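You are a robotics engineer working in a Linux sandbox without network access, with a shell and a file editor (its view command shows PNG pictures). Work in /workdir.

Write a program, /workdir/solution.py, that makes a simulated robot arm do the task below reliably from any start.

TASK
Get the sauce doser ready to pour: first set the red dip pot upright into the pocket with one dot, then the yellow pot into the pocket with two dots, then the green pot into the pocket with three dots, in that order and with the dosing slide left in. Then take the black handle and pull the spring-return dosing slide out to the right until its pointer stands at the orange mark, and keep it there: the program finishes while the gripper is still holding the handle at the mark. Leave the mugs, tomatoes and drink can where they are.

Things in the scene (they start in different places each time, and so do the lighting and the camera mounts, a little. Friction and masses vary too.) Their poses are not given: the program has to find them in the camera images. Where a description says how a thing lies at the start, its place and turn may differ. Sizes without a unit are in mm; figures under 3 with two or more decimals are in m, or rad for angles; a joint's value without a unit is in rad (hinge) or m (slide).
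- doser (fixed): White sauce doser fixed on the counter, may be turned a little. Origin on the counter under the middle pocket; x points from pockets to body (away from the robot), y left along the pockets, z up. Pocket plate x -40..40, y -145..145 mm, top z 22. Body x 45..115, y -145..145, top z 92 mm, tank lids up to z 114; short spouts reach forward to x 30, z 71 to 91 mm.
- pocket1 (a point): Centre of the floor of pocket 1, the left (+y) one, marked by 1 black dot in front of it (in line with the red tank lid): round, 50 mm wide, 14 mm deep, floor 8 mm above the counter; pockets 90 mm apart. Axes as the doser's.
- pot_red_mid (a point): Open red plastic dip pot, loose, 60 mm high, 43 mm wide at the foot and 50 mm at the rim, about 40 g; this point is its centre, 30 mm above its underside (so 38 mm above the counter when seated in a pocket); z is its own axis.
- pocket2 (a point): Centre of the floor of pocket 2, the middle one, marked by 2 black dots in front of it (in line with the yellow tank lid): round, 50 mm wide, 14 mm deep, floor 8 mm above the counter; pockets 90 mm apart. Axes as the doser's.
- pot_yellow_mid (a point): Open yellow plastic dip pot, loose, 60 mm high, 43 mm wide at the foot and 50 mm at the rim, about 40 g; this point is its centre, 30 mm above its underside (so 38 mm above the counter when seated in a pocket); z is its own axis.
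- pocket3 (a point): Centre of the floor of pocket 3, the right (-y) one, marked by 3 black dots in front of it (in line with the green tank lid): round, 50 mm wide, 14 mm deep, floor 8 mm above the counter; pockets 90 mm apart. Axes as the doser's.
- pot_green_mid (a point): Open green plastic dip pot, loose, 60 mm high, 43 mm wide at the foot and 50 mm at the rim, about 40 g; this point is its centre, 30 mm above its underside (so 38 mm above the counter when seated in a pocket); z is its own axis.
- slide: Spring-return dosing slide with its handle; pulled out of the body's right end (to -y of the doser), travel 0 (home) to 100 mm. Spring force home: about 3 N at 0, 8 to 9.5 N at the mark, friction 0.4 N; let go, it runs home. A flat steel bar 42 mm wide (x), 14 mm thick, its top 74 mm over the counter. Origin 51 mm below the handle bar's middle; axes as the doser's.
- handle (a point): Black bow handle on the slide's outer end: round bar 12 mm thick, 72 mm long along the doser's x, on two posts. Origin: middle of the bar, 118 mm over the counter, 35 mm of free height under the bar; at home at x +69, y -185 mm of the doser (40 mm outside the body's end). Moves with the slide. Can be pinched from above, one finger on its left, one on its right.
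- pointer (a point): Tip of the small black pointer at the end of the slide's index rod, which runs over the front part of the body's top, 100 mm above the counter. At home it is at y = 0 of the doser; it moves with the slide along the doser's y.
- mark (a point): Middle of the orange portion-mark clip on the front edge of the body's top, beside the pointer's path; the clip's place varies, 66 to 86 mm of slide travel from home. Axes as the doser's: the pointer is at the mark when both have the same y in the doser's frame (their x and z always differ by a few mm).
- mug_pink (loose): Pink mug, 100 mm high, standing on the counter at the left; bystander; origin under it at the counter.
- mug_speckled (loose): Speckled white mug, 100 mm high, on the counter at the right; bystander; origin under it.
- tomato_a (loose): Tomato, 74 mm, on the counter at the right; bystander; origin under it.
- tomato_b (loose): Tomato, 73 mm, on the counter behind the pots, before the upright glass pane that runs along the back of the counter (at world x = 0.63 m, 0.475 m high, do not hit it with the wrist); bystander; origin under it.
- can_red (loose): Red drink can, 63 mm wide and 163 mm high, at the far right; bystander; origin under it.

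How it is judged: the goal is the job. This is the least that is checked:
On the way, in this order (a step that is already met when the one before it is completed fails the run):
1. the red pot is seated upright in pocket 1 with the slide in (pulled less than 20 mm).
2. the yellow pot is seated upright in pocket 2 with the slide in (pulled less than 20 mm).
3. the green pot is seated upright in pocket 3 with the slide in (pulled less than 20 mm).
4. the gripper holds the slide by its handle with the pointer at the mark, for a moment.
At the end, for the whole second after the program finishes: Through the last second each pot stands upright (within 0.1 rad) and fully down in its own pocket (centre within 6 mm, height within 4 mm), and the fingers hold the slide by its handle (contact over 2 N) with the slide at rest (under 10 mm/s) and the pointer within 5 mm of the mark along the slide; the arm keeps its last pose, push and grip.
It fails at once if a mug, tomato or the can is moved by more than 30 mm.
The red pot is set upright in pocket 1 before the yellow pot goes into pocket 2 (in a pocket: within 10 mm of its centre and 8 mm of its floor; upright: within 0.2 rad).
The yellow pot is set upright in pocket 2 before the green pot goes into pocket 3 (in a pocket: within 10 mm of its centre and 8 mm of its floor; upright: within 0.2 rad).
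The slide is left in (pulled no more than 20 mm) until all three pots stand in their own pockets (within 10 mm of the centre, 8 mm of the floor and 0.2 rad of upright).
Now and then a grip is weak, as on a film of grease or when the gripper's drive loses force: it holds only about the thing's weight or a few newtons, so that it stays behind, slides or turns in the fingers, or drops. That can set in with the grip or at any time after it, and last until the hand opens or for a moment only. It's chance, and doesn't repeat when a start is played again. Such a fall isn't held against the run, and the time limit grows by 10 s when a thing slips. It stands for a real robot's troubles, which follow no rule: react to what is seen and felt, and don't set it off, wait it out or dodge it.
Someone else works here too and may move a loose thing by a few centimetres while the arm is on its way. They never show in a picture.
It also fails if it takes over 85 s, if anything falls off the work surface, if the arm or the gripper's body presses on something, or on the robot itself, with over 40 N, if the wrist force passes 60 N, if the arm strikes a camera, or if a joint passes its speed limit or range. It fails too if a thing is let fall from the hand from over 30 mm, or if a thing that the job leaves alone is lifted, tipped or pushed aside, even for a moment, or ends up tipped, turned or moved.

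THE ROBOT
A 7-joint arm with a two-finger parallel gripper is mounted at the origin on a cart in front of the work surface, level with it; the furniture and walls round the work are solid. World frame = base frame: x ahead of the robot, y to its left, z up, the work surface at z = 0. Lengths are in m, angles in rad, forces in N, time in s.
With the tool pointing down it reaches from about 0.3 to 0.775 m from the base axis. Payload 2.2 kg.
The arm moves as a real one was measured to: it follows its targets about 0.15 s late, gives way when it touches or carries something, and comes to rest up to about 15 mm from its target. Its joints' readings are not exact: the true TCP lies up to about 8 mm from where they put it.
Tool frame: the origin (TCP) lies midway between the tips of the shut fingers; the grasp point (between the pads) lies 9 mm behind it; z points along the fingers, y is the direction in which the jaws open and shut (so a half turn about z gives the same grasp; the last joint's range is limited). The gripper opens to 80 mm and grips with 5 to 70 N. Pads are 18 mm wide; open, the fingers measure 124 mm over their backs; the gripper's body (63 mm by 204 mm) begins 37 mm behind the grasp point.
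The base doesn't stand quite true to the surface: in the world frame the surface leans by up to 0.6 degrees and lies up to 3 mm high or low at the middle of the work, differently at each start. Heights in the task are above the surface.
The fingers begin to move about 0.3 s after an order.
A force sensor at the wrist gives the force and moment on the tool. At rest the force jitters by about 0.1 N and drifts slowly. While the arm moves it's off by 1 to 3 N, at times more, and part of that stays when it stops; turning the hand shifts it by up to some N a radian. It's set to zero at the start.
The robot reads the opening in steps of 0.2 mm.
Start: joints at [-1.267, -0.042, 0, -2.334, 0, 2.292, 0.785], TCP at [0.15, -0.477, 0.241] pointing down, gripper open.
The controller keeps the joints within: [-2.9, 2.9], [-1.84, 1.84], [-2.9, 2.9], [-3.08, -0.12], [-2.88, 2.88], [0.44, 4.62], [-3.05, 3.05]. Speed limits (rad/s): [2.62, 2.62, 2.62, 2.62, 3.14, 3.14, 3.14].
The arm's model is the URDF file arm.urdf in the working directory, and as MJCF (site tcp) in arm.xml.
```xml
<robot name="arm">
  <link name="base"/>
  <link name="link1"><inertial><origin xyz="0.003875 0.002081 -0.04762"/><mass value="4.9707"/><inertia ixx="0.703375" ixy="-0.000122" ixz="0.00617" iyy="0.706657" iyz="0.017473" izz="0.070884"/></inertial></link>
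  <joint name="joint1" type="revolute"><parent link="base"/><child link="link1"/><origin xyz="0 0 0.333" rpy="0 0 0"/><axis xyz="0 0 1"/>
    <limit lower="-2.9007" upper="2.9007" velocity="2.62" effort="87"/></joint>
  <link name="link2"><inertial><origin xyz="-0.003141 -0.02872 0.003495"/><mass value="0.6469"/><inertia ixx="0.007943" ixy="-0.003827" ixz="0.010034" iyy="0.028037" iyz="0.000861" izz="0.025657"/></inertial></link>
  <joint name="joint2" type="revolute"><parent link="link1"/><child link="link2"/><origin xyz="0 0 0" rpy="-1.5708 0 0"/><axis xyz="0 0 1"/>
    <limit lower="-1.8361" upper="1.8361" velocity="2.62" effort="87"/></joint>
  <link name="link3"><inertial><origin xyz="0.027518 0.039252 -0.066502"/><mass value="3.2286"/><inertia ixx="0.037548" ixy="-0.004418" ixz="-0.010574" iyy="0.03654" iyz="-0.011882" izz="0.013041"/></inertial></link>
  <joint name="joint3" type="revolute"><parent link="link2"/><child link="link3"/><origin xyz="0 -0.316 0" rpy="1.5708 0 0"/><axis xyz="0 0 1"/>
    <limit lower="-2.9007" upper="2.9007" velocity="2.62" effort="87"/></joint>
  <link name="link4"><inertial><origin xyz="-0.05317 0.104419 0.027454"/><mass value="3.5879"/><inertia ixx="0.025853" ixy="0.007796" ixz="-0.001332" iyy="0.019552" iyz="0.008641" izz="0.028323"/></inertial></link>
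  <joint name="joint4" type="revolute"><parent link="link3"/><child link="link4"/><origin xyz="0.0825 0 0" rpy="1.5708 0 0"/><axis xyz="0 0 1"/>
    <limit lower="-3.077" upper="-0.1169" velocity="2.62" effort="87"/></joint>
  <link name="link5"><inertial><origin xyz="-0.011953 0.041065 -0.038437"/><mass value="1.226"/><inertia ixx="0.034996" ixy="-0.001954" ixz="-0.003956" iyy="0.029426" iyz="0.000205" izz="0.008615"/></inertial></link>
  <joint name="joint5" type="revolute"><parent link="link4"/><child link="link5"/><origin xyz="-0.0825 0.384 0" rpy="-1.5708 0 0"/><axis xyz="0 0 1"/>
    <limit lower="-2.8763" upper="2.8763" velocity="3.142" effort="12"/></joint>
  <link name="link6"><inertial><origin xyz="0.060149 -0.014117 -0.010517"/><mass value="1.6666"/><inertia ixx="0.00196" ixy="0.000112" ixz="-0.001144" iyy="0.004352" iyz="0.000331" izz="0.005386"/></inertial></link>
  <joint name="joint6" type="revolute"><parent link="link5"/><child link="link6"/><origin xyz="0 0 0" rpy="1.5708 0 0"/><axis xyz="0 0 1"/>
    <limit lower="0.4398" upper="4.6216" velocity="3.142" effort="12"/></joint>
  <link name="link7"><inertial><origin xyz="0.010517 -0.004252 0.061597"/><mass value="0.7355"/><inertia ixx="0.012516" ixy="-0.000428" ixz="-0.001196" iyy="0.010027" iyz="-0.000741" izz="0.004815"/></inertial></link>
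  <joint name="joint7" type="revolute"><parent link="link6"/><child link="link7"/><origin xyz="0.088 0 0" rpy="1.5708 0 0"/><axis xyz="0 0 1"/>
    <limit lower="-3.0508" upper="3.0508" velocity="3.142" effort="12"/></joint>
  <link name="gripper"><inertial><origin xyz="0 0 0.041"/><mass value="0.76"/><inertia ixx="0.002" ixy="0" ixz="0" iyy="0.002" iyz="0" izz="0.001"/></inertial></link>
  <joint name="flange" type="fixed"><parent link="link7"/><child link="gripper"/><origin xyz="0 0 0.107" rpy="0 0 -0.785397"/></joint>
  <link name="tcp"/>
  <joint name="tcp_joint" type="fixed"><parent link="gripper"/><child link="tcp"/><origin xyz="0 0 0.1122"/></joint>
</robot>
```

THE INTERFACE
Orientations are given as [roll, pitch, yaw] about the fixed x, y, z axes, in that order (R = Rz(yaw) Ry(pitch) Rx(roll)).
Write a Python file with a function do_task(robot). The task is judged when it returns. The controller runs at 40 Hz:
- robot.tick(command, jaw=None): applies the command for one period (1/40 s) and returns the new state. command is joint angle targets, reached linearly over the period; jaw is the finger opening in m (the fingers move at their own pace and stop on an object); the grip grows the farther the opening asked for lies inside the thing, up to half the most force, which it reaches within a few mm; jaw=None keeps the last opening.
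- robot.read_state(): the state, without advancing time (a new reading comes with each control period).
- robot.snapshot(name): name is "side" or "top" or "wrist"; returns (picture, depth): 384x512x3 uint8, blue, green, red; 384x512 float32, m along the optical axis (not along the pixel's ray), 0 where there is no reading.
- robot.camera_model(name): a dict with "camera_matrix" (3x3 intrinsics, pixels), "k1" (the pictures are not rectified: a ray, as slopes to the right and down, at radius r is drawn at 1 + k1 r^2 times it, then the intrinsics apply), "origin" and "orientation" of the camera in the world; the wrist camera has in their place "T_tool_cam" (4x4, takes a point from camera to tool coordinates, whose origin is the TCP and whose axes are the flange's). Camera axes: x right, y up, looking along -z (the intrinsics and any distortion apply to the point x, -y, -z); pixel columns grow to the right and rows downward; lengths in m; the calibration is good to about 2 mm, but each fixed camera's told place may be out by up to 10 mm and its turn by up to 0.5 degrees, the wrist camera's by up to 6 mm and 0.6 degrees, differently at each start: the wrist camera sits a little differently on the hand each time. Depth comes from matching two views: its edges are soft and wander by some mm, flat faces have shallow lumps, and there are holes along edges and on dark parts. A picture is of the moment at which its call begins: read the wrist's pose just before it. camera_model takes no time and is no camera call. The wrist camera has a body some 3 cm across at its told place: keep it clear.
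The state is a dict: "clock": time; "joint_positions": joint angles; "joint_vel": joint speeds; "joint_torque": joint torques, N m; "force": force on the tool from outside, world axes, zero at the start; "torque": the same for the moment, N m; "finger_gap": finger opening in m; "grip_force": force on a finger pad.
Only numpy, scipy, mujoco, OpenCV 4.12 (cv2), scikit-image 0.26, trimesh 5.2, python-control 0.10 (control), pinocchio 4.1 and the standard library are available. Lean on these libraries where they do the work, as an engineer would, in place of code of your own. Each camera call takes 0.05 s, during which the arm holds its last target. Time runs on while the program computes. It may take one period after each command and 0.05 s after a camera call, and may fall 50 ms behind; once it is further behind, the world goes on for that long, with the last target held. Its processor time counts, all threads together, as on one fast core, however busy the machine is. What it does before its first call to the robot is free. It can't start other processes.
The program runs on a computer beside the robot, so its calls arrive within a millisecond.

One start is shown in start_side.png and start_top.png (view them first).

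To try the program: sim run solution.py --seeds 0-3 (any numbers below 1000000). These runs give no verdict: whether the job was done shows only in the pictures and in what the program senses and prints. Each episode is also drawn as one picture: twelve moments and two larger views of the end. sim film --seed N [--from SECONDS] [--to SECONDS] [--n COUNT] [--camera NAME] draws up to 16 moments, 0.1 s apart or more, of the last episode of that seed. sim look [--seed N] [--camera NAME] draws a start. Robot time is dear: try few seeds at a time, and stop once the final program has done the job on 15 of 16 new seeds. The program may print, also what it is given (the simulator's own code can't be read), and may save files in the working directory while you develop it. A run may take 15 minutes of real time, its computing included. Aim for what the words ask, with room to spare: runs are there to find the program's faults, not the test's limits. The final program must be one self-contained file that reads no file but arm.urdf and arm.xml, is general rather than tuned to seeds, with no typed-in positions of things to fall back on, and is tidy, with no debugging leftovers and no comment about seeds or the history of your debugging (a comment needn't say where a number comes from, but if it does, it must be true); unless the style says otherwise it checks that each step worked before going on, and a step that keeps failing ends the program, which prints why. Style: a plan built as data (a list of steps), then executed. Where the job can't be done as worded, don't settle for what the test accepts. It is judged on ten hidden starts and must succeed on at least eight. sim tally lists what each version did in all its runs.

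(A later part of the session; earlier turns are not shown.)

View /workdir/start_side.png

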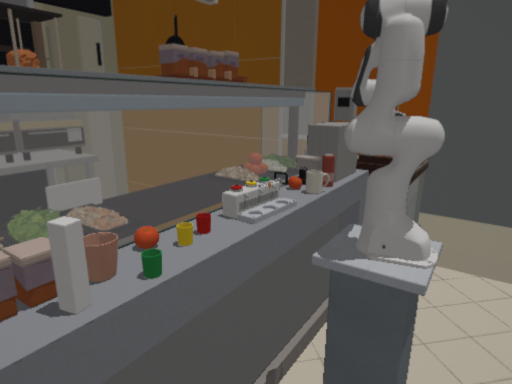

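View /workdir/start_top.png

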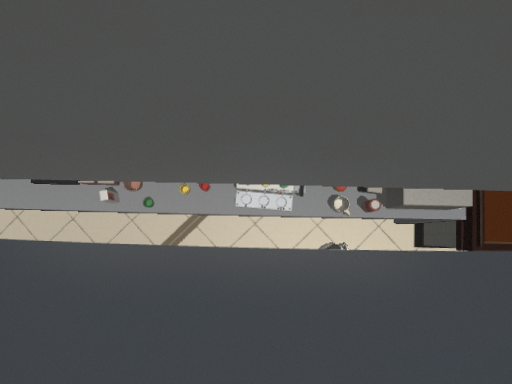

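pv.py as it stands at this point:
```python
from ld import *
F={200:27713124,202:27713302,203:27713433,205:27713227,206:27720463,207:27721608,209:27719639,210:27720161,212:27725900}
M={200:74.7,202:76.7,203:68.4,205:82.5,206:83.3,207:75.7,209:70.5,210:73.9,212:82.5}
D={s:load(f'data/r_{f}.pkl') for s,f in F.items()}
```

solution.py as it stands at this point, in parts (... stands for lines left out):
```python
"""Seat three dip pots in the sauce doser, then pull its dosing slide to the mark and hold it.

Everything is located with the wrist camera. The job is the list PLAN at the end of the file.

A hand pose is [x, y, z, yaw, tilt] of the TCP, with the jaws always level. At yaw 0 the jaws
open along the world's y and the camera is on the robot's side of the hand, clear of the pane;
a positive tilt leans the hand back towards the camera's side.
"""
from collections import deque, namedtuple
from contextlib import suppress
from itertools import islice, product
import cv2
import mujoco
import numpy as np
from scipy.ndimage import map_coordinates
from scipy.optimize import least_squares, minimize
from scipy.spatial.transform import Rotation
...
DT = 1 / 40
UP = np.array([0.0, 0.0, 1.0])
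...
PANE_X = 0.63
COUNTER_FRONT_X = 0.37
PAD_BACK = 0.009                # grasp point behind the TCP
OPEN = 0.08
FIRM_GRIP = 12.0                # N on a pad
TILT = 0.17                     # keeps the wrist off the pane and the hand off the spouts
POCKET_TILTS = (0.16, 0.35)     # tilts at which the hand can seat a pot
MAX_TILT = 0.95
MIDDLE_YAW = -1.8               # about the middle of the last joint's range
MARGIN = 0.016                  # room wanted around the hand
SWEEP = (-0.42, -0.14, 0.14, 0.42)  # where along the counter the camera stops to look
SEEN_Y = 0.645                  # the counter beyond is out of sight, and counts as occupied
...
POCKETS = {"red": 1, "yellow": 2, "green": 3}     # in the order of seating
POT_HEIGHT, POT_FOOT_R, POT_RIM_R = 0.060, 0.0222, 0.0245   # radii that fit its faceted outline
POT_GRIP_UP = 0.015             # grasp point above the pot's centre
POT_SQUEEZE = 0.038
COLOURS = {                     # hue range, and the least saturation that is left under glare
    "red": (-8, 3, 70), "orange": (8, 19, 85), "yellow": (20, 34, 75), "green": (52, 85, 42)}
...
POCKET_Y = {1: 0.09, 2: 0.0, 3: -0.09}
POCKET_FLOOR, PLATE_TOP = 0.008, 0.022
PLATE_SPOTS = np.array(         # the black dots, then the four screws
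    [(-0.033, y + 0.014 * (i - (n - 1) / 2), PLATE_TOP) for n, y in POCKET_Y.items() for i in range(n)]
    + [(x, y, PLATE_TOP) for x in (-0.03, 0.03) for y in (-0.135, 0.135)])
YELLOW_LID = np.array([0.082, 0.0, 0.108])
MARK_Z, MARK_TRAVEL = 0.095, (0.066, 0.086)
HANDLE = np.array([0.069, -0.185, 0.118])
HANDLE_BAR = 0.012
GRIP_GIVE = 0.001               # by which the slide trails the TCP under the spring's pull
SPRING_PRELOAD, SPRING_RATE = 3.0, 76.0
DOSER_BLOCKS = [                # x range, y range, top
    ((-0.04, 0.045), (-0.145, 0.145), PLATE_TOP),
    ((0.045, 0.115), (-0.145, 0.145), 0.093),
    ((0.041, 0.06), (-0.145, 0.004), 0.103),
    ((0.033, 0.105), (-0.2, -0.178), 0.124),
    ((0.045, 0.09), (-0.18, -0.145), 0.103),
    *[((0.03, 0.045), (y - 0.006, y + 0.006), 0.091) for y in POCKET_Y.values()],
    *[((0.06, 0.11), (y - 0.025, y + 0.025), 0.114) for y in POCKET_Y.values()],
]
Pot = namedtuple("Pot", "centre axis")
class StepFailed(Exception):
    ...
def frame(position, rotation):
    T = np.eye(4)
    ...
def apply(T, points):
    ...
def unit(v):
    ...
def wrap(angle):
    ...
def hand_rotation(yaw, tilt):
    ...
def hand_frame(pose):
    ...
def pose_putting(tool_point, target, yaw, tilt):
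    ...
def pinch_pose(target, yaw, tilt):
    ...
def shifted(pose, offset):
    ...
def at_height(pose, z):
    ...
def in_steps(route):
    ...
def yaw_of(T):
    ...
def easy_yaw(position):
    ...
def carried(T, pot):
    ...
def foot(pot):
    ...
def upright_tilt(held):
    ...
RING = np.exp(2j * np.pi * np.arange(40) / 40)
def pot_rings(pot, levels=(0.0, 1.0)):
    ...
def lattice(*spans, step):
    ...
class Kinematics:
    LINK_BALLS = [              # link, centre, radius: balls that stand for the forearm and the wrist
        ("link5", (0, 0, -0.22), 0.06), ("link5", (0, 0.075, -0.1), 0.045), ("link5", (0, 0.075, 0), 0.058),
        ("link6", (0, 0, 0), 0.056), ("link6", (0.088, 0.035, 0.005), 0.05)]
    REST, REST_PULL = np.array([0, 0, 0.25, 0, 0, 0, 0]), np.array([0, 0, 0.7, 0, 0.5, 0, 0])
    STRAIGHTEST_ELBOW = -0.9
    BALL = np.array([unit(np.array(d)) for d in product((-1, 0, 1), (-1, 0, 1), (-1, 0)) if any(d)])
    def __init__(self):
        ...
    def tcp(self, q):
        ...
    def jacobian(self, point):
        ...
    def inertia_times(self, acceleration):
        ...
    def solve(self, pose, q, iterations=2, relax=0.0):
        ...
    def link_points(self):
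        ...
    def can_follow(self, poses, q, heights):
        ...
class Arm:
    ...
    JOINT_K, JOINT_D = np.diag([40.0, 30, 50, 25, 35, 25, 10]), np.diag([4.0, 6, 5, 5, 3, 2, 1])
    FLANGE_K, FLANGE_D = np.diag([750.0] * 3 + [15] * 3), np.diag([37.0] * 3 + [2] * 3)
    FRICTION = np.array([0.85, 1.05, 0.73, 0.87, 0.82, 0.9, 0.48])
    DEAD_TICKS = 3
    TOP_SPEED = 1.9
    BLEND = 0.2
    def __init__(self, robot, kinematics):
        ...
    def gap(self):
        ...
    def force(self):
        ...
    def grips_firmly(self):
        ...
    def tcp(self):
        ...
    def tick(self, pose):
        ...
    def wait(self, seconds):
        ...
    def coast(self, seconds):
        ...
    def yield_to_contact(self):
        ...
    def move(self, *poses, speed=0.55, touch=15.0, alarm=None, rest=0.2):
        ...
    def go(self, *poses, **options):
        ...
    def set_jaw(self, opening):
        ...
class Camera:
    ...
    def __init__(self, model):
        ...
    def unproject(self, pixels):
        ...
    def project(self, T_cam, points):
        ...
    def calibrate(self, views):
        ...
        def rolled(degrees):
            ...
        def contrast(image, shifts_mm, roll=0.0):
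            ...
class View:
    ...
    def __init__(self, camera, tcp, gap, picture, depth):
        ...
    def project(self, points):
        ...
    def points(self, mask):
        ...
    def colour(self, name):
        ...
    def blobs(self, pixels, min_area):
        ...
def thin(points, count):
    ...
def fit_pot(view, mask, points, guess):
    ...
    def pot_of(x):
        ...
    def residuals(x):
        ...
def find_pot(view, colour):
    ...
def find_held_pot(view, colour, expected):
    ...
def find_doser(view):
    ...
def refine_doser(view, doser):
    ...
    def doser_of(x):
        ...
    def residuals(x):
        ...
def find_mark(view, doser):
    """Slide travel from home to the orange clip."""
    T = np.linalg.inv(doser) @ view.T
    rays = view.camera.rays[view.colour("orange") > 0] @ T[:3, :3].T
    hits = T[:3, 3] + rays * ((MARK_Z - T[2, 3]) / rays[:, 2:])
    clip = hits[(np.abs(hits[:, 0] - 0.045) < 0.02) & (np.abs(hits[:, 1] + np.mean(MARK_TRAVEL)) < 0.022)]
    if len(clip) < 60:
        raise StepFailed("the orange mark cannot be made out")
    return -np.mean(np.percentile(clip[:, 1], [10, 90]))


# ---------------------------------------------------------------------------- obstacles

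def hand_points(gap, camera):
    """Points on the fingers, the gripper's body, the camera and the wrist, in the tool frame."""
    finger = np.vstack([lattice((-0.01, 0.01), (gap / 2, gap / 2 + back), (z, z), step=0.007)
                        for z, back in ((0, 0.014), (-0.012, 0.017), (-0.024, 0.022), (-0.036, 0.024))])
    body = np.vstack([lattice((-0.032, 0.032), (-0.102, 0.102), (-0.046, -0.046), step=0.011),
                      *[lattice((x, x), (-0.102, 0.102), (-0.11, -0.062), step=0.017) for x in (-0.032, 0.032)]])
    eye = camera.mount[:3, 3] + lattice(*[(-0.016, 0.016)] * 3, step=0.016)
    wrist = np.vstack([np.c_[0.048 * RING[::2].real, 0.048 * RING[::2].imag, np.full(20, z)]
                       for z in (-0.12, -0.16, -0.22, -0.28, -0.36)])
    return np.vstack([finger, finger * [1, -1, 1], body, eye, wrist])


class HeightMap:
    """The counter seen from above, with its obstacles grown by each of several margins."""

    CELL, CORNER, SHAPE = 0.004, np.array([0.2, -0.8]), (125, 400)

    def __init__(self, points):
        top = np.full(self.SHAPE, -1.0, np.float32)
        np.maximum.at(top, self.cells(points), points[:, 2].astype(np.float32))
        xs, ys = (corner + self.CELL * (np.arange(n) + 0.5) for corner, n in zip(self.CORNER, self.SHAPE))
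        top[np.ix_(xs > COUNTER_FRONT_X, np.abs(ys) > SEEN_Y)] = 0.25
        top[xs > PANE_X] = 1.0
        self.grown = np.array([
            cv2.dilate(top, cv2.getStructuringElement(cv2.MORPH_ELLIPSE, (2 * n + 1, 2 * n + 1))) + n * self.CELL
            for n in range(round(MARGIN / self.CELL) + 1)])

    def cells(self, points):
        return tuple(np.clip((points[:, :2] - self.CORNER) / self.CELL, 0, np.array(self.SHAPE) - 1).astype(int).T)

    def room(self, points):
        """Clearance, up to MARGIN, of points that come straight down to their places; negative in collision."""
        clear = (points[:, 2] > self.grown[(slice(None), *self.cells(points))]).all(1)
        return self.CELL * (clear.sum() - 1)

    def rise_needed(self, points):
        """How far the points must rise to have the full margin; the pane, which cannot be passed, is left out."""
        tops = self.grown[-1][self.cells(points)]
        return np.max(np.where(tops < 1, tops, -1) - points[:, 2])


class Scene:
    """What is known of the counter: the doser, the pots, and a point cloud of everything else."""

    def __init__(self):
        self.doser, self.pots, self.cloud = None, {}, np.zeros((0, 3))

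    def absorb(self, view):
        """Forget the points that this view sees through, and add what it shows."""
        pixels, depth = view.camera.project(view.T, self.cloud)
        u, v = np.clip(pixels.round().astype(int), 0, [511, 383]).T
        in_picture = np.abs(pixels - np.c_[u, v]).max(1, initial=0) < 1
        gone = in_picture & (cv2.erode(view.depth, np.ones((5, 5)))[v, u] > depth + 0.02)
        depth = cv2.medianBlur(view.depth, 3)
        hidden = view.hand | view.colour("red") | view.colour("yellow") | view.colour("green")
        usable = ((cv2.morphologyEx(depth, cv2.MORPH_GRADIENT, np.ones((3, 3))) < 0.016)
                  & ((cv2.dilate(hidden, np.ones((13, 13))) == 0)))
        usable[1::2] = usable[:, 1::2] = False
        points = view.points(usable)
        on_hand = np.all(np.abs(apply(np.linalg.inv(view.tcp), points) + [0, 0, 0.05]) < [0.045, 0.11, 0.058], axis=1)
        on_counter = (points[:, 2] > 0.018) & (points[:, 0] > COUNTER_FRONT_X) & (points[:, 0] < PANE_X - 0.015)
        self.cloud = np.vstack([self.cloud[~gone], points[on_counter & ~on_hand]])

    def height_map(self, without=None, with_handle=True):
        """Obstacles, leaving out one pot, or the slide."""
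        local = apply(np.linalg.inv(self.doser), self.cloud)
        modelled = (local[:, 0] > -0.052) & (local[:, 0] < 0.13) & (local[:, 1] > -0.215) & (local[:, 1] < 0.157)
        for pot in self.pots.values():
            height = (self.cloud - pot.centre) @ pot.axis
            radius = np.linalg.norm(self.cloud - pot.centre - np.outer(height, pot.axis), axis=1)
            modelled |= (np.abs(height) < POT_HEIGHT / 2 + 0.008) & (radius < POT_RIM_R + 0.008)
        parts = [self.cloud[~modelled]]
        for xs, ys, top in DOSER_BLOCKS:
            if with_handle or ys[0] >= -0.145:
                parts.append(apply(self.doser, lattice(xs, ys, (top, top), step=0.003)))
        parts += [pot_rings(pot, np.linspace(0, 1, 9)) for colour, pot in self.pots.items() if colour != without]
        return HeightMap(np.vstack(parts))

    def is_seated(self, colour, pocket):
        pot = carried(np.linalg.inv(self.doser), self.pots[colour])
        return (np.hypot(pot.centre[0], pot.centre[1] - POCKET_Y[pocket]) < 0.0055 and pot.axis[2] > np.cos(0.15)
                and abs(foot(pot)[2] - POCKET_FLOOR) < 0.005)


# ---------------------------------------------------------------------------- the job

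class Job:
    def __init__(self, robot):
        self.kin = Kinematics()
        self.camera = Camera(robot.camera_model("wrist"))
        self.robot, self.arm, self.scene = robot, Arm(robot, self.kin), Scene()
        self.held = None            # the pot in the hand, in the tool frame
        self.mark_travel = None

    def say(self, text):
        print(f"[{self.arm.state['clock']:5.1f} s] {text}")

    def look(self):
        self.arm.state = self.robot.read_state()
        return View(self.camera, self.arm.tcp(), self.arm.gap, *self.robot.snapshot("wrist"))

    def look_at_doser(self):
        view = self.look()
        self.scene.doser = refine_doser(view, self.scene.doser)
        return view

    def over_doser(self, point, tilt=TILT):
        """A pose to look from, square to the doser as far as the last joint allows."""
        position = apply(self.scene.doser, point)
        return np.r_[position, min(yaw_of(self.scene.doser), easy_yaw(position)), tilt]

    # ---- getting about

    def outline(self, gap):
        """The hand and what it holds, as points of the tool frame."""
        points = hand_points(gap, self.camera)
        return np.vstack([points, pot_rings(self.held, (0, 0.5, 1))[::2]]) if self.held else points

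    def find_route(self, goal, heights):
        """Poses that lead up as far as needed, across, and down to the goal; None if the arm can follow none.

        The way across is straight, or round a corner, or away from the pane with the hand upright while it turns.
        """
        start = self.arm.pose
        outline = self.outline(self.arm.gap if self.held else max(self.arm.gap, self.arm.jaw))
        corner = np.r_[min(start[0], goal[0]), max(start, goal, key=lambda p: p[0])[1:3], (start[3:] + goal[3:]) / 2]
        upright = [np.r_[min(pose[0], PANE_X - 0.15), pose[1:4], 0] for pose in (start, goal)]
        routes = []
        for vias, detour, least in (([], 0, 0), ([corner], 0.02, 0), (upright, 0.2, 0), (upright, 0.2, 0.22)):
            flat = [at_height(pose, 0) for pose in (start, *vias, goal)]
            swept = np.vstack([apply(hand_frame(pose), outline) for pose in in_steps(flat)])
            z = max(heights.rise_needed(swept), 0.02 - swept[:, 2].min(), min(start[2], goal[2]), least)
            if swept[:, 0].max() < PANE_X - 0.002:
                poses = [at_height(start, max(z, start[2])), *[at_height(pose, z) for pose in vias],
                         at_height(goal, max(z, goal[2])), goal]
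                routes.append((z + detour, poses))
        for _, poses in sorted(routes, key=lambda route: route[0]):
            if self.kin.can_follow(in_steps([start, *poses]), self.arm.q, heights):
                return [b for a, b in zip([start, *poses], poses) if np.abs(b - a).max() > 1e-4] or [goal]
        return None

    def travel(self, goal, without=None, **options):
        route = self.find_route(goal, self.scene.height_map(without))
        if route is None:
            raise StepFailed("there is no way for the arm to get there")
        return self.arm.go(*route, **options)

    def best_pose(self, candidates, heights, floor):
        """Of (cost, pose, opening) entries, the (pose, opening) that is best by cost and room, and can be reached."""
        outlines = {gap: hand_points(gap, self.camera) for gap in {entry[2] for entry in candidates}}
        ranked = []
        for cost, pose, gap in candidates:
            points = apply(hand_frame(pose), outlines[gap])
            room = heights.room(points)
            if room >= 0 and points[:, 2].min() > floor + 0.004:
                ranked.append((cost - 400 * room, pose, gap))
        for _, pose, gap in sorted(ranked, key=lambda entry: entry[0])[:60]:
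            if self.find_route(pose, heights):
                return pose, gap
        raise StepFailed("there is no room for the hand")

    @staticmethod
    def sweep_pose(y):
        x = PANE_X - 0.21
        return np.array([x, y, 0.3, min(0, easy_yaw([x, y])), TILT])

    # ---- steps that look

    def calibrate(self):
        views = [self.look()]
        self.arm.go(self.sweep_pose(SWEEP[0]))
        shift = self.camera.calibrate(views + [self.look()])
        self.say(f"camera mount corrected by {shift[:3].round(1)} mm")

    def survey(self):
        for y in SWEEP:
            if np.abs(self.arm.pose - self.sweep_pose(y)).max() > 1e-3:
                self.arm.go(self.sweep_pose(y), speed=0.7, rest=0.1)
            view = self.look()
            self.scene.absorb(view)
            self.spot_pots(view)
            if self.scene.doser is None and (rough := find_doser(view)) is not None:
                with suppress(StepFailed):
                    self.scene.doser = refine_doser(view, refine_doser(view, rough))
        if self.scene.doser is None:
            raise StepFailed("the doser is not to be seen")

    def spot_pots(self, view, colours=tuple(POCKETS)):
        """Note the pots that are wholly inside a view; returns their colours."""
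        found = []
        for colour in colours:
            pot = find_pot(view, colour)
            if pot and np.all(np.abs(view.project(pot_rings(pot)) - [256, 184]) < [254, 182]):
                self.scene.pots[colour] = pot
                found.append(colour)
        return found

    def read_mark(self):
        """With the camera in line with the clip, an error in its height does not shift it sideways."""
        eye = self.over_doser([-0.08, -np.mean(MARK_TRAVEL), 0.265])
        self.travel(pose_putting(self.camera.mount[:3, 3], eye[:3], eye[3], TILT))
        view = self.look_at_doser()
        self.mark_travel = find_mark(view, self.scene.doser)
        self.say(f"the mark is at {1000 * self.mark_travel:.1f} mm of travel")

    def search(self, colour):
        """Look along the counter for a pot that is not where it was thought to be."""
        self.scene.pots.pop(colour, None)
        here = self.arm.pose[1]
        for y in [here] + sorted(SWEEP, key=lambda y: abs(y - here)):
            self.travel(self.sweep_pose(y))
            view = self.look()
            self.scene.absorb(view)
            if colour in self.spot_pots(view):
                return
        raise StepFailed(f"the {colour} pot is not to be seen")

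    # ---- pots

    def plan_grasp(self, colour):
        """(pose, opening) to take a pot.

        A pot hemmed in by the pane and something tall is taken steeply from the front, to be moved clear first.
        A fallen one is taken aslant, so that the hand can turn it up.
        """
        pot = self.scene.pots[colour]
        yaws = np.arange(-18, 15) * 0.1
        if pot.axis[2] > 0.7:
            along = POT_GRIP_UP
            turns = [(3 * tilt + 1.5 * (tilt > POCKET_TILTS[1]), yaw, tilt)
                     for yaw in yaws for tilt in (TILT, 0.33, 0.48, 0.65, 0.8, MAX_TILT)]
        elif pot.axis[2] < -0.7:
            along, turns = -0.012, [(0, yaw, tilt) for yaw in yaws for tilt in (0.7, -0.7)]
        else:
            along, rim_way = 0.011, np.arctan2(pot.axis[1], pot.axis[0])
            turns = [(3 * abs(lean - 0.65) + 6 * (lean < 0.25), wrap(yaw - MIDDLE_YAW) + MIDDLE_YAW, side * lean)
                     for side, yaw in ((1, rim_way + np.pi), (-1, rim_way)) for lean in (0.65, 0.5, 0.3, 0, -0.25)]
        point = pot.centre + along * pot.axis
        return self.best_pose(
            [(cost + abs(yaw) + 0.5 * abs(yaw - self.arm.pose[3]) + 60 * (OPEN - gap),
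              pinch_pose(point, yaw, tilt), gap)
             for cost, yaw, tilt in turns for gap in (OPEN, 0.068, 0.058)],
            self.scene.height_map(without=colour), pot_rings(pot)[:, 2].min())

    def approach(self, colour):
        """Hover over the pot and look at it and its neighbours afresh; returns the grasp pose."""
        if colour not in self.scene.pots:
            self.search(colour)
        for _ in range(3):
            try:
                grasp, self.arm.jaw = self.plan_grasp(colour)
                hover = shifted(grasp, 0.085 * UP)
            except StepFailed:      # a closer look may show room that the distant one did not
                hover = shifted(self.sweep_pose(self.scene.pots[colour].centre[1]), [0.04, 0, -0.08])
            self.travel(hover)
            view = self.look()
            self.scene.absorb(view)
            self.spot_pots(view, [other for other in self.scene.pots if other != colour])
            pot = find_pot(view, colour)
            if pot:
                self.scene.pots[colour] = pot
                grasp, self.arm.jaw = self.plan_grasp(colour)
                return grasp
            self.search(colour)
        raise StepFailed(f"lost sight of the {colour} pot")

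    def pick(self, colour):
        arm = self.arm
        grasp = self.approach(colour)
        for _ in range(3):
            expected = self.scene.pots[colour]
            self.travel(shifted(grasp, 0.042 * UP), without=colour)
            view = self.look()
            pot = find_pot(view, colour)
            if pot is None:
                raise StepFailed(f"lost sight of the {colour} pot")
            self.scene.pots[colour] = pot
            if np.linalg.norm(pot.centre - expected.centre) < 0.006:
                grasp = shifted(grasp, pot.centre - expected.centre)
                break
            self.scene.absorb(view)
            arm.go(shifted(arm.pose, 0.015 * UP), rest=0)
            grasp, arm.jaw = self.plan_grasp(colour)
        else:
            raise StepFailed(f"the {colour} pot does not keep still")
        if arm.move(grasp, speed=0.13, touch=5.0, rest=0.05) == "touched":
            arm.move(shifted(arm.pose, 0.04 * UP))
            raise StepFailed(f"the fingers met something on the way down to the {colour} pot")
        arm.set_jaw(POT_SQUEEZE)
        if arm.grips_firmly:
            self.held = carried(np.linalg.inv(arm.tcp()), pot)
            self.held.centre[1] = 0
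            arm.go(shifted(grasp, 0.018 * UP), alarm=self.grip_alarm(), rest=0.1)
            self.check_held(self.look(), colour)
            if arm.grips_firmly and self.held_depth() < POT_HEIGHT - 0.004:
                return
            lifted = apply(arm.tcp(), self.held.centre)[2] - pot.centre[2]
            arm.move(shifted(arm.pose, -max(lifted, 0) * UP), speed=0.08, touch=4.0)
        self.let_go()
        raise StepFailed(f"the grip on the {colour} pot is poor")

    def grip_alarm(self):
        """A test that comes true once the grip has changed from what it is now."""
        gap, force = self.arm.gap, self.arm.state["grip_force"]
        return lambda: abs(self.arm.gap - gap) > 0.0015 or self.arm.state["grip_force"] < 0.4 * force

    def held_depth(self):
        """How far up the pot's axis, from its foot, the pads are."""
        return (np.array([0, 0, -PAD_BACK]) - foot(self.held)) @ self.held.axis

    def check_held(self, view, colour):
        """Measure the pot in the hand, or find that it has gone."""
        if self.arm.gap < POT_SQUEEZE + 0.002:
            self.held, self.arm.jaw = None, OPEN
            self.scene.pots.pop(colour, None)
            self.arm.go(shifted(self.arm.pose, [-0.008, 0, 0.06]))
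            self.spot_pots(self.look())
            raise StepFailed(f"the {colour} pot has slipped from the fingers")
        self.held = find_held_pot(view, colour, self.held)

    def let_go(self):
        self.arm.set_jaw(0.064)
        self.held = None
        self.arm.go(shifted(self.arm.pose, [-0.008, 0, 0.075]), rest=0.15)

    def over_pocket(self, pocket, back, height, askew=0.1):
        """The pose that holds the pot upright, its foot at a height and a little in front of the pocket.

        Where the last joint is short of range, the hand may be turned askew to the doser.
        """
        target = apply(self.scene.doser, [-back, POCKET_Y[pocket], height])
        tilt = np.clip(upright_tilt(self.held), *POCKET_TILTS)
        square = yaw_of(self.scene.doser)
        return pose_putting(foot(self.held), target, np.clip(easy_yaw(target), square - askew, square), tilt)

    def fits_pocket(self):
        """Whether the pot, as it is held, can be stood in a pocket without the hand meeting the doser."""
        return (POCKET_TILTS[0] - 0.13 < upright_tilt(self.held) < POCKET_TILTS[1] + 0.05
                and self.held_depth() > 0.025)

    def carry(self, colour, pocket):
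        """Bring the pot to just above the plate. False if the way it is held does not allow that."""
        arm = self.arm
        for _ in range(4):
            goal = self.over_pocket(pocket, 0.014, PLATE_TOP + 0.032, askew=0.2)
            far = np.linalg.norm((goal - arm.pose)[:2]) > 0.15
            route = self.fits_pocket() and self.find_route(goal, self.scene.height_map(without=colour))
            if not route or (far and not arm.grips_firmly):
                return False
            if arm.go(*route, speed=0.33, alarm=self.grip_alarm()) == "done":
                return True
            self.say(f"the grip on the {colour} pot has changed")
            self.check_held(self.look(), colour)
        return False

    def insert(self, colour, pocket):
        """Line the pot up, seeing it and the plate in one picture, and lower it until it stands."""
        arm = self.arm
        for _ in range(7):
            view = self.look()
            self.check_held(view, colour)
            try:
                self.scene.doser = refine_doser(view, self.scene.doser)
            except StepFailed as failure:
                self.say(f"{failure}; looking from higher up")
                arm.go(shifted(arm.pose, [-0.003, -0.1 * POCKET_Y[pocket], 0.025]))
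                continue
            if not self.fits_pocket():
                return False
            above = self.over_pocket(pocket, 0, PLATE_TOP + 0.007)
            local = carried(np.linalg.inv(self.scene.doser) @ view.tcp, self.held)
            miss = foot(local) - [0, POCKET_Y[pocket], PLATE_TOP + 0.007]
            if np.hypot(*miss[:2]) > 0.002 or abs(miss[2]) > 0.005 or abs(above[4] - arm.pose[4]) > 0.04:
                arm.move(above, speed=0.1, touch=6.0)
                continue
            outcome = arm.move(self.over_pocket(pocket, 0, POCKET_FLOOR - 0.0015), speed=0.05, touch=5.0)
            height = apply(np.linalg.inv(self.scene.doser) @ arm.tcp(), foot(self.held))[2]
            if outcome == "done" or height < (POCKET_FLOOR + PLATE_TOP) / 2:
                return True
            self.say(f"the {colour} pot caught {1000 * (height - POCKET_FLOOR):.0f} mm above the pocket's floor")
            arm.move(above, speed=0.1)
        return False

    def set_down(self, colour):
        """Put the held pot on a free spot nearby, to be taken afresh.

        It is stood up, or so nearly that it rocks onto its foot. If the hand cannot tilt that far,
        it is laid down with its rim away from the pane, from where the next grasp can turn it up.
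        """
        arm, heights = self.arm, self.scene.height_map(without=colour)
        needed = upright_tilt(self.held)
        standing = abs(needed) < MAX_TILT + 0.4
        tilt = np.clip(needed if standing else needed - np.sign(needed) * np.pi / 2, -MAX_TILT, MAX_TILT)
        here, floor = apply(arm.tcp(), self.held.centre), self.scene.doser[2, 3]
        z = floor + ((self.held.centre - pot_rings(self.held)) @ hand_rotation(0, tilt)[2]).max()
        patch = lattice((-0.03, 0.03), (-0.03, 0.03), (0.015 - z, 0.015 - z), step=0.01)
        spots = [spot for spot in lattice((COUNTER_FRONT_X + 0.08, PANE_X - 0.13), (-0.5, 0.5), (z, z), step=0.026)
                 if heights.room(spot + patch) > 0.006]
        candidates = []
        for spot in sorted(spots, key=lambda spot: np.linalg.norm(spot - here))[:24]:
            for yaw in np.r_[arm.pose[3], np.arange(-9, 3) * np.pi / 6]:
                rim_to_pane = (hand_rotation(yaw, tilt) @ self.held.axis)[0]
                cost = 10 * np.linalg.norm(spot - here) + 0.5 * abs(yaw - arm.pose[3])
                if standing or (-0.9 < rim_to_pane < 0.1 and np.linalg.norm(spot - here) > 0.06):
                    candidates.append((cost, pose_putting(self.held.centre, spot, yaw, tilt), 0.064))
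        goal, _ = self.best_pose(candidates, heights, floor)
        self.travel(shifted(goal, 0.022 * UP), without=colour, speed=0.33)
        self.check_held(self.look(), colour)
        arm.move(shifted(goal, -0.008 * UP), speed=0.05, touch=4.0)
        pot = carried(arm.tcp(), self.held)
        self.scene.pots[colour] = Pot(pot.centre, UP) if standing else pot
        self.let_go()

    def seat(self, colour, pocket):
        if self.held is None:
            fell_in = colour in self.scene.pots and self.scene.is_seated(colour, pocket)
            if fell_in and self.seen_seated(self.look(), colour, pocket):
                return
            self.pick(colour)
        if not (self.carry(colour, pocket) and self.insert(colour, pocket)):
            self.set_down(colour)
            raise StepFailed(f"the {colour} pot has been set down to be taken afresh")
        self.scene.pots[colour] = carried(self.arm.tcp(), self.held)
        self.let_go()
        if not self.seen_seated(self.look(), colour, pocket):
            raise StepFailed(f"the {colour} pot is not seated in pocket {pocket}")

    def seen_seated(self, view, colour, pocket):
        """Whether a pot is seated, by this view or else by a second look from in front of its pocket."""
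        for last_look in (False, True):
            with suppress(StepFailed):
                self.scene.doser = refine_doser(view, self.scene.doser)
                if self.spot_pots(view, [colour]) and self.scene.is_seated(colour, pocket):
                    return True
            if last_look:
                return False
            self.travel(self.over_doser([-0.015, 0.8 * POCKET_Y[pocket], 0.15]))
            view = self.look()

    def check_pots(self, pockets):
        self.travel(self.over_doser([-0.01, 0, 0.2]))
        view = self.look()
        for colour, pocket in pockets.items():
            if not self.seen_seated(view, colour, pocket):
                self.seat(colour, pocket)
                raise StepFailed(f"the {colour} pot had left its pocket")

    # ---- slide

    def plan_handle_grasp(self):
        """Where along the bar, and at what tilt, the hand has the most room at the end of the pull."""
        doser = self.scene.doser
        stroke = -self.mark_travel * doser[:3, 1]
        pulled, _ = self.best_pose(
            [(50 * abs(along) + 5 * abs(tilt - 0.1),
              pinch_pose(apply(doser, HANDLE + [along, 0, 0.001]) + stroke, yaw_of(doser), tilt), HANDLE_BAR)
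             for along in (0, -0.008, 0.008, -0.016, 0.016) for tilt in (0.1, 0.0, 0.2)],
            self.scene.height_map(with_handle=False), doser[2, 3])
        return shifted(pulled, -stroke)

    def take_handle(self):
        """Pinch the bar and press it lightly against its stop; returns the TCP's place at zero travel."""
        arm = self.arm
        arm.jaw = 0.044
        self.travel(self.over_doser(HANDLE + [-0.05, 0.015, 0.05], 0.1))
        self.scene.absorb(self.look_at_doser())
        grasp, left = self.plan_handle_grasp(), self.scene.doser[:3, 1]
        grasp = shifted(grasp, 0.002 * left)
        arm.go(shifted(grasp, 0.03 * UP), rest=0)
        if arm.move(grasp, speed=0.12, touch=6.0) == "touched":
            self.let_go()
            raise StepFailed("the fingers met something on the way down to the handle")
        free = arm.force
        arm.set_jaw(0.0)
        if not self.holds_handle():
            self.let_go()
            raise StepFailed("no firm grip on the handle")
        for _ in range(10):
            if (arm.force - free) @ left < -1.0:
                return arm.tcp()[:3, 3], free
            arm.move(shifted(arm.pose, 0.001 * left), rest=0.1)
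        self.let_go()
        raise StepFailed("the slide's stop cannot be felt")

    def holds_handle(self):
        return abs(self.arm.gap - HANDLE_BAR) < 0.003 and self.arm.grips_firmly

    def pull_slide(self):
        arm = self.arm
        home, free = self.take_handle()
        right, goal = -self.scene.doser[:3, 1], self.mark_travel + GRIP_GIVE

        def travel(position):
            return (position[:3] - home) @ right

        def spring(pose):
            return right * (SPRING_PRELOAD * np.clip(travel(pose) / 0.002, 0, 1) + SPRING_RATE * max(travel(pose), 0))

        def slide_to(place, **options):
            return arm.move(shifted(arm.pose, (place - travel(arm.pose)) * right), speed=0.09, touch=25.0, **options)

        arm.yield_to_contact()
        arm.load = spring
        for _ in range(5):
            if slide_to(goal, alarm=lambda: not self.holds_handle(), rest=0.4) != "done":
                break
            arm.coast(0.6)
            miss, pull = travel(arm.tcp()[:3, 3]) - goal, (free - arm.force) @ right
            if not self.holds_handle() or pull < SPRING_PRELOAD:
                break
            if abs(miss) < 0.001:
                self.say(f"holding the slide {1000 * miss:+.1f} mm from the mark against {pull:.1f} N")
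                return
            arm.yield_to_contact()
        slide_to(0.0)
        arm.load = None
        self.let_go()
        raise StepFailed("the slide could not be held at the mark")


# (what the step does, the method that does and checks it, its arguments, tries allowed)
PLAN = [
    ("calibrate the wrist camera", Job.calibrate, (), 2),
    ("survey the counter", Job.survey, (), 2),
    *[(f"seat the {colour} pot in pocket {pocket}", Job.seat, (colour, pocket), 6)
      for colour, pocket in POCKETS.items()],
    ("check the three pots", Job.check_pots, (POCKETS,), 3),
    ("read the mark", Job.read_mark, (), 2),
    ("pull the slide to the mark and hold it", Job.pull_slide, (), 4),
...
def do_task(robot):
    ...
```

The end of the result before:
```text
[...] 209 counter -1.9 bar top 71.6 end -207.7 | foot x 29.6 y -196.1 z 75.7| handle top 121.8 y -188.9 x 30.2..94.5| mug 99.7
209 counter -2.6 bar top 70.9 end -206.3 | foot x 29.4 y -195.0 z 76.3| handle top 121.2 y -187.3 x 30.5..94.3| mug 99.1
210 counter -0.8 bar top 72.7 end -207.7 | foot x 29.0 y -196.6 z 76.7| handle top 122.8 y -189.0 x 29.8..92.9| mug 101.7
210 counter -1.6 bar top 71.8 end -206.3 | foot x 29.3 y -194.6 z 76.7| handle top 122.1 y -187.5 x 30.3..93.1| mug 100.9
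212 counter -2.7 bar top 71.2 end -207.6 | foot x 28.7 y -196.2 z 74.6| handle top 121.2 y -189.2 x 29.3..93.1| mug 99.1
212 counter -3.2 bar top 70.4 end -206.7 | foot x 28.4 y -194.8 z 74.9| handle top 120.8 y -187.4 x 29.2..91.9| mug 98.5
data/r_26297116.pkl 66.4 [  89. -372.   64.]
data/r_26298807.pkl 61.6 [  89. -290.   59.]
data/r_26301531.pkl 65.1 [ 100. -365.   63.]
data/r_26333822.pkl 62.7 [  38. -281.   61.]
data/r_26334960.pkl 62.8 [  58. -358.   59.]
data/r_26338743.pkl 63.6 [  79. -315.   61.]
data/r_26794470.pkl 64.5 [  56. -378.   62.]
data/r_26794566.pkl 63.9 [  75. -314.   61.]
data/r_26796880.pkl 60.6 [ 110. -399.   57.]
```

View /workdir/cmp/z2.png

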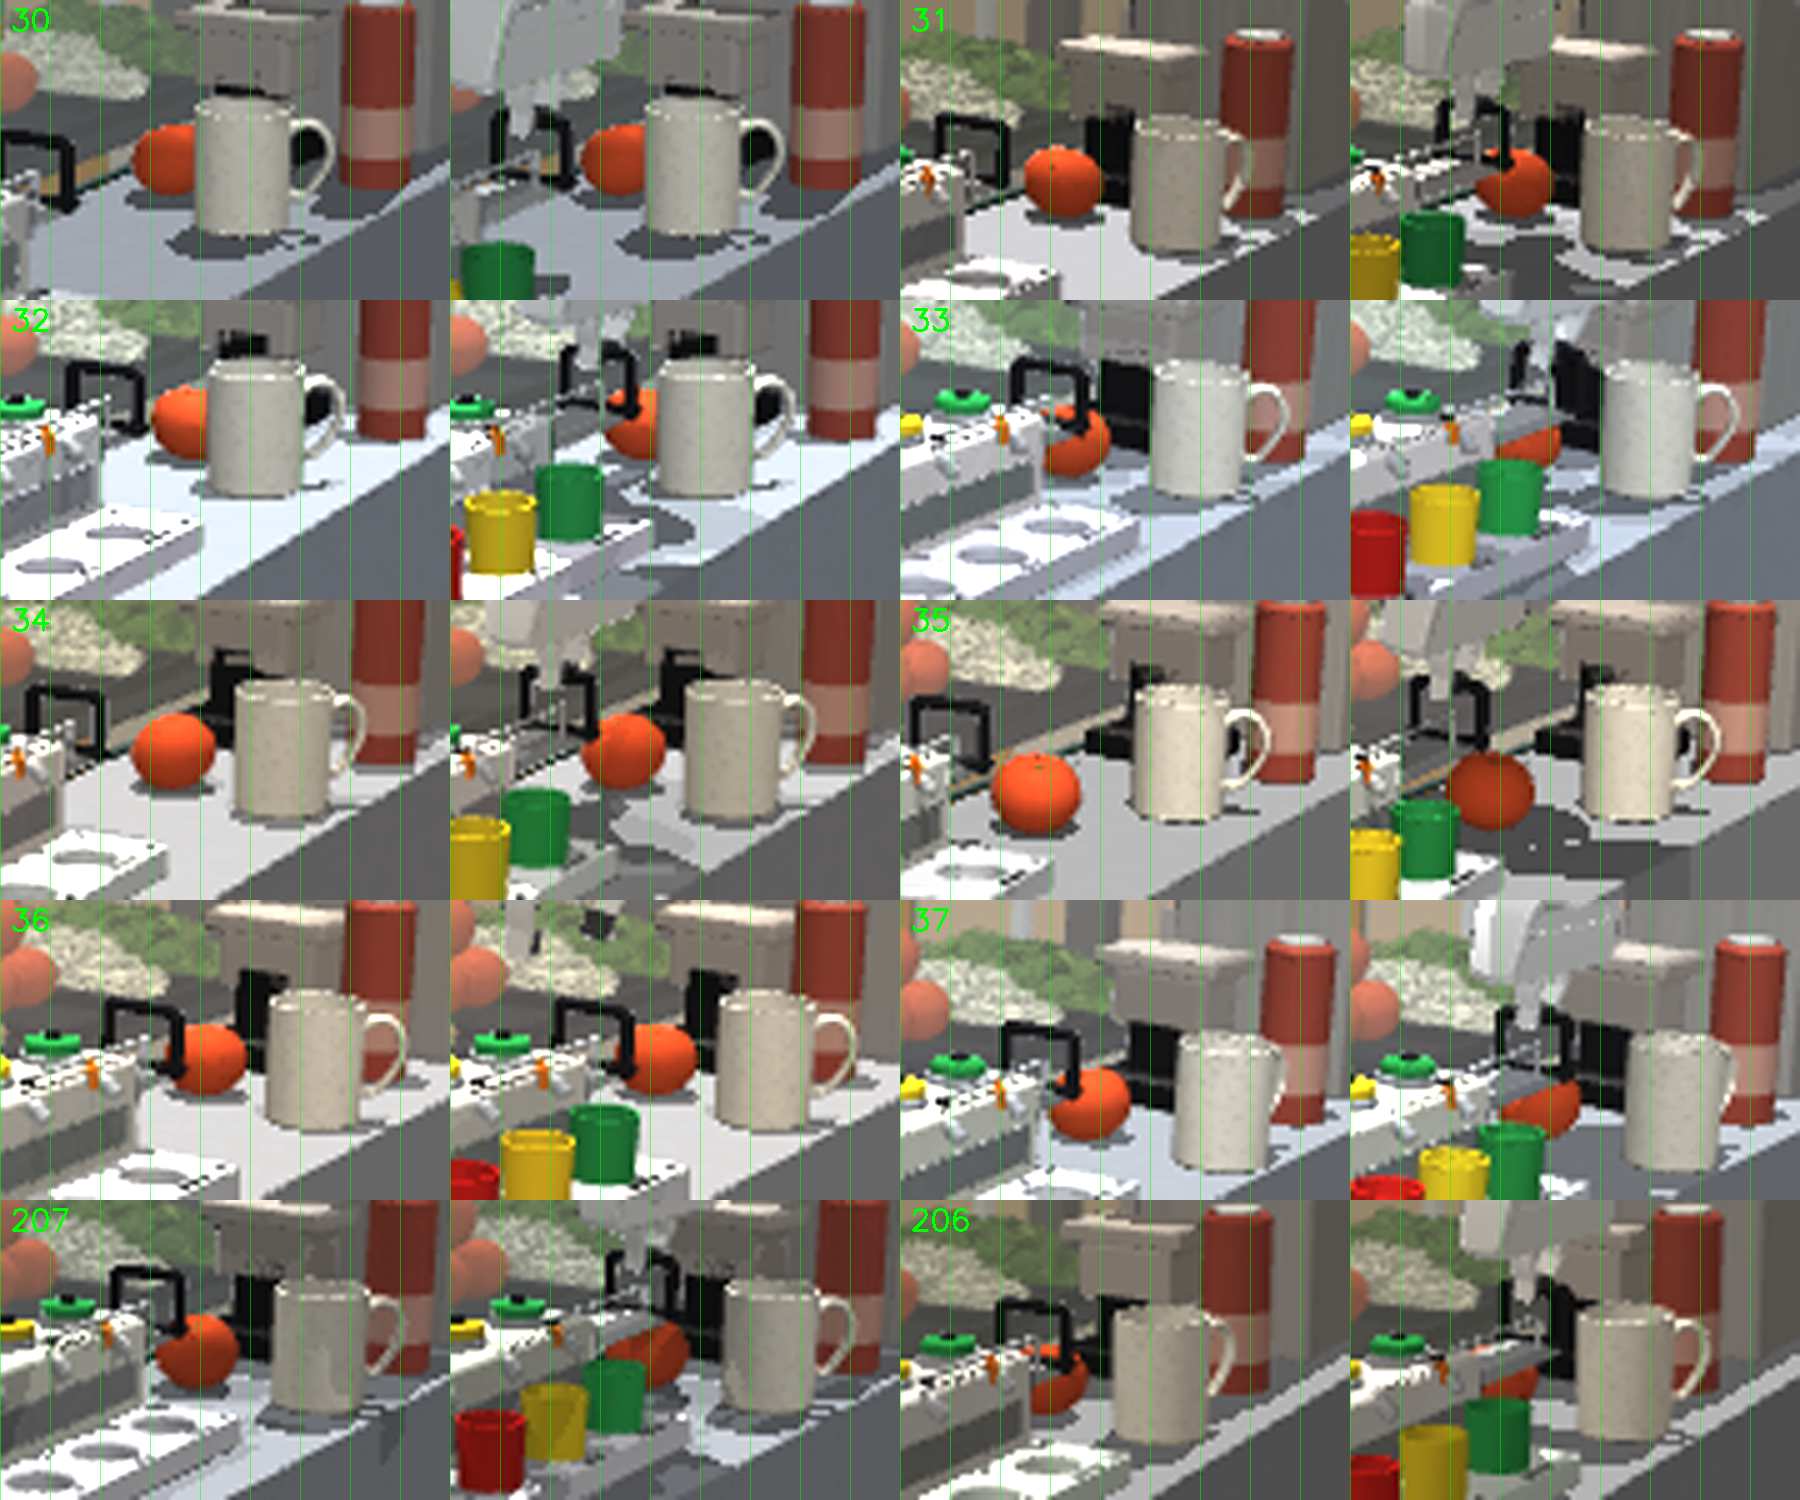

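```bash
cd /workdir; sed -i 's/(\[0.0,-0.22,0.30\],0.1),(\[0.0,-0.20,0.26\],0.1),(\[-0.03,-0.235,0.26\],0.17))/([-0.03,-0.235,0.26],0.17),)/' dev.py; sim run dev.py --seeds 33,35,37 2>&1 | grep "^seed.*ran\|mark \|data/" | tee o.txt
cat >> pv.py <<'E'
import re
txt=open('o.txt').read()
for s,m,f in zip((33,35,37),re.findall(r'mark (0\.\d+)',txt),re.findall(r'data/r_\d+.pkl',txt)): D[s]=load(f);M[s]=1e3*float(m)
E
python3 -c "
from pv import *
def cloud(v):
    depth = cv2.medianBlur(v.depth, 3)
    ok=(cv2.morphologyEx(depth, cv2.MORPH_GRADIENT, np.ones((3, 3))) < 0.008)&(cv2.dilate(v.hand,np.ones((13,13)))==0)
    return v.points(ok)
for s,d in D.items():
    P=apply(np.linalg.inv(d['doser']),cloud(d['view'](-1)))*1e3
    x,y,z=P.T;m=M[s]
    z=z-np.median(z[(abs(z)<10)&(abs(x-69)<40)&(y<-210)&(y>-300)])
    out=[]
    for zb in (60,61,62,64):
      r=[]
      for x0,x1,y0 in ((47,89,-206),(29,107,-195)):
        k=(z>zb)&(z<125)&(y<-213)
        pen=np.minimum(np.minimum(x-x0,x1-x),y-(y0-m))[k]
        r.append(np.sort(pen)[-20].round(1))
      out.append(r)
    print(s,round(m),np.array(out).tolist())
"
```

```text
seed 33: ran (8.67 s)
    [  6.2 s] the mark is at 77.8 mm of travel
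    mark 0.07781717871705701
    data/r_27866950.pkl
seed 35: ran (8.57 s)
    [  6.1 s] the mark is at 85.2 mm of travel
    mark 0.08522472588390262
    data/r_27866697.pkl
seed 37: ran (8.62 s)
    [  6.2 s] the mark is at 76.3 mm of travel
    mark 0.07626062726100447
    data/r_27866480.pkl
200 75 [[-6.7, 2.8], [-6.7, 2.8], [-6.7, 2.8], [-6.7, 2.8]]
202 77 [[-11.8, 5.5], [-11.8, 5.5], [-11.8, 5.5], [-11.8, 5.5]]
203 68 [[-16.6, -19.2], [-16.6, -19.2], [-16.6, -19.2], [-16.6, -19.2]]
205 82 [[-7.7, 3.3], [-7.7, 3.3], [-7.7, 3.3], [-7.7, 3.3]]
206 83 [[-8.8, 5.2], [-11.1, 5.2], [-11.7, 5.2], [-11.7, 5.2]]
207 76 [[-4.1, -15.1], [-7.6, -18.6], [-11.0, -22.0], [-52.2, -34.2]]
209 70 [[20.7, 27.4], [20.7, 27.4], [20.7, 27.4], [20.7, 27.4]]
210 74 [[-18.2, -5.4], [-18.2, -5.4], [-18.2, -5.4], [-18.2, -5.4]]
212 82 [[-9.3, 3.7], [-9.3, 3.7], [-9.3, 3.7], [-9.3, 3.7]]
33 78 [[-3.9, -3.3], [-5.9, -6.3], [-13.3, -11.0], [-16.1, -13.4]]
35 85 [[2.5, 9.8], [0.7, 5.7], [-2.3, 1.4], [-37.2, -21.6]]
37 76 [[-23.7, -33.1], [-26.0, -33.3], [-29.8, -33.3], [-47.4, -33.3]]
```

```bash
cd /workdir; python3 - <<'E'
s=open('solution.py').read()
def rep(a,b):
    global s
    assert s.count(a)==1,a
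    s=s.replace(a,b)
rep('''Everything is located with the wrist camera. The job is the list PLAN at the end of the file.
''','''Everything is located with the wrist camera. The job is the list PLAN at the end of the file.
If something stands in the slide's path, the slide is left in and the program says so.
''')
rep('''DOSER_BLOCKS = [ ''','''SLIDE_ENDS = [                  # x range and outermost y at home: the steel bar, the handle's foot
    ((0.047, 0.089), -0.206), ((0.029, 0.107), -0.195)]
SLIDE_Z = (0.061, 0.125)        # heights that the slide and its handle sweep
OVERLAP_ERROR = 0.002           # an overlap with the slide's path up to this may be an error of measurement
DOSER_BLOCKS = [ ''')
rep('''    return -np.mean(np.percentile(clip[:, 1], [10, 90]))
''','''    return -np.mean(np.percentile(clip[:, 1], [10, 90]))


def slide_overlap(view, doser, travel):
    """How deep the slide, pulled out by the travel, would cut into what stands beside the doser."""
    smooth = cv2.morphologyEx(cv2.medianBlur(view.depth, 3), cv2.MORPH_GRADIENT, np.ones((3, 3))) < 0.008
    points = apply(np.linalg.inv(doser), view.points(smooth & (cv2.dilate(view.hand, np.ones((13, 13))) == 0)))
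    points = points[points[:, 1] < SLIDE_ENDS[0][1] - 0.007]
    counter = points[np.all(np.abs(points - [HANDLE[0], -0.25, 0]) < [0.04, 0.05, 0.01], axis=1), 2]
    if len(counter) < 100:
        raise StepFailed("the counter under the slide's path cannot be seen")
    height = points[:, 2] - np.median(counter)
    x, y, _ = points[(height > SLIDE_Z[0]) & (height < SLIDE_Z[1])].T
    depths = np.max([np.min([x - front, back - x, y - end + travel], axis=0) for (front, back), end in SLIDE_ENDS], axis=0)
    return np.sort(depths)[-20] if len(depths) >= 20 else -np.inf     # a few stray points do not count
''')
rep('''    def search(self, colour):
''','''    def check_slide_path(self):
        eye = self.over_doser([-0.03, HANDLE[1] - 0.05, 0.26])
        self.travel(pose_putting(self.camera.mount[:3, 3], eye[:3], eye[3], TILT))
        view = self.look()
        self.scene.absorb(view)
        overlap = slide_overlap(view, self.scene.doser, self.mark_travel)
        if overlap > OVERLAP_ERROR:
            raise StepFailed(f"something that must stay where it is reaches {1000 * overlap:.0f} mm into the path; "
                             "the slide cannot get to the mark without pushing it")

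    def search(self, colour):
''')
rep('''    ("pull the slide to''','''    ("find the slide's path clear", Job.check_slide_path, (), 2),
    ("pull the slide to''')
rep('''    depths = np.max([np.min([x - front, back - x, y - end + travel], axis=0) for (front, back), end in SLIDE_ENDS], axis=0)
''','''    depths = np.max([np.min([x - front, back - x, y - end + travel], axis=0)
                     for (front, back), end in SLIDE_ENDS], axis=0)
''')
open('solution.py','w').write(s)
E
awk 'length>120' solution.py; python3 -c "
from pv import *
import time
for s,d in D.items():
    v=d['view'](-1);t=time.time();print(s,round(1e3*slide_overlap(v,d['doser'],M[s]/1e3),1),round(time.time()-t,3))
"
```

```text
        """Least-motion steps from q. The spare freedom eases the elbow to its rest and keeps joints off their limits."""
200 2.8 0.013
202 5.5 0.011
203 -16.6 0.01
205 3.3 0.01
206 5.2 0.01
207 -7.6 0.01
209 27.4 0.01
210 -5.4 0.01
212 3.7 0.01
33 -5.5 0.01
35 5.7 0.01
37 -26.0 0.012
```

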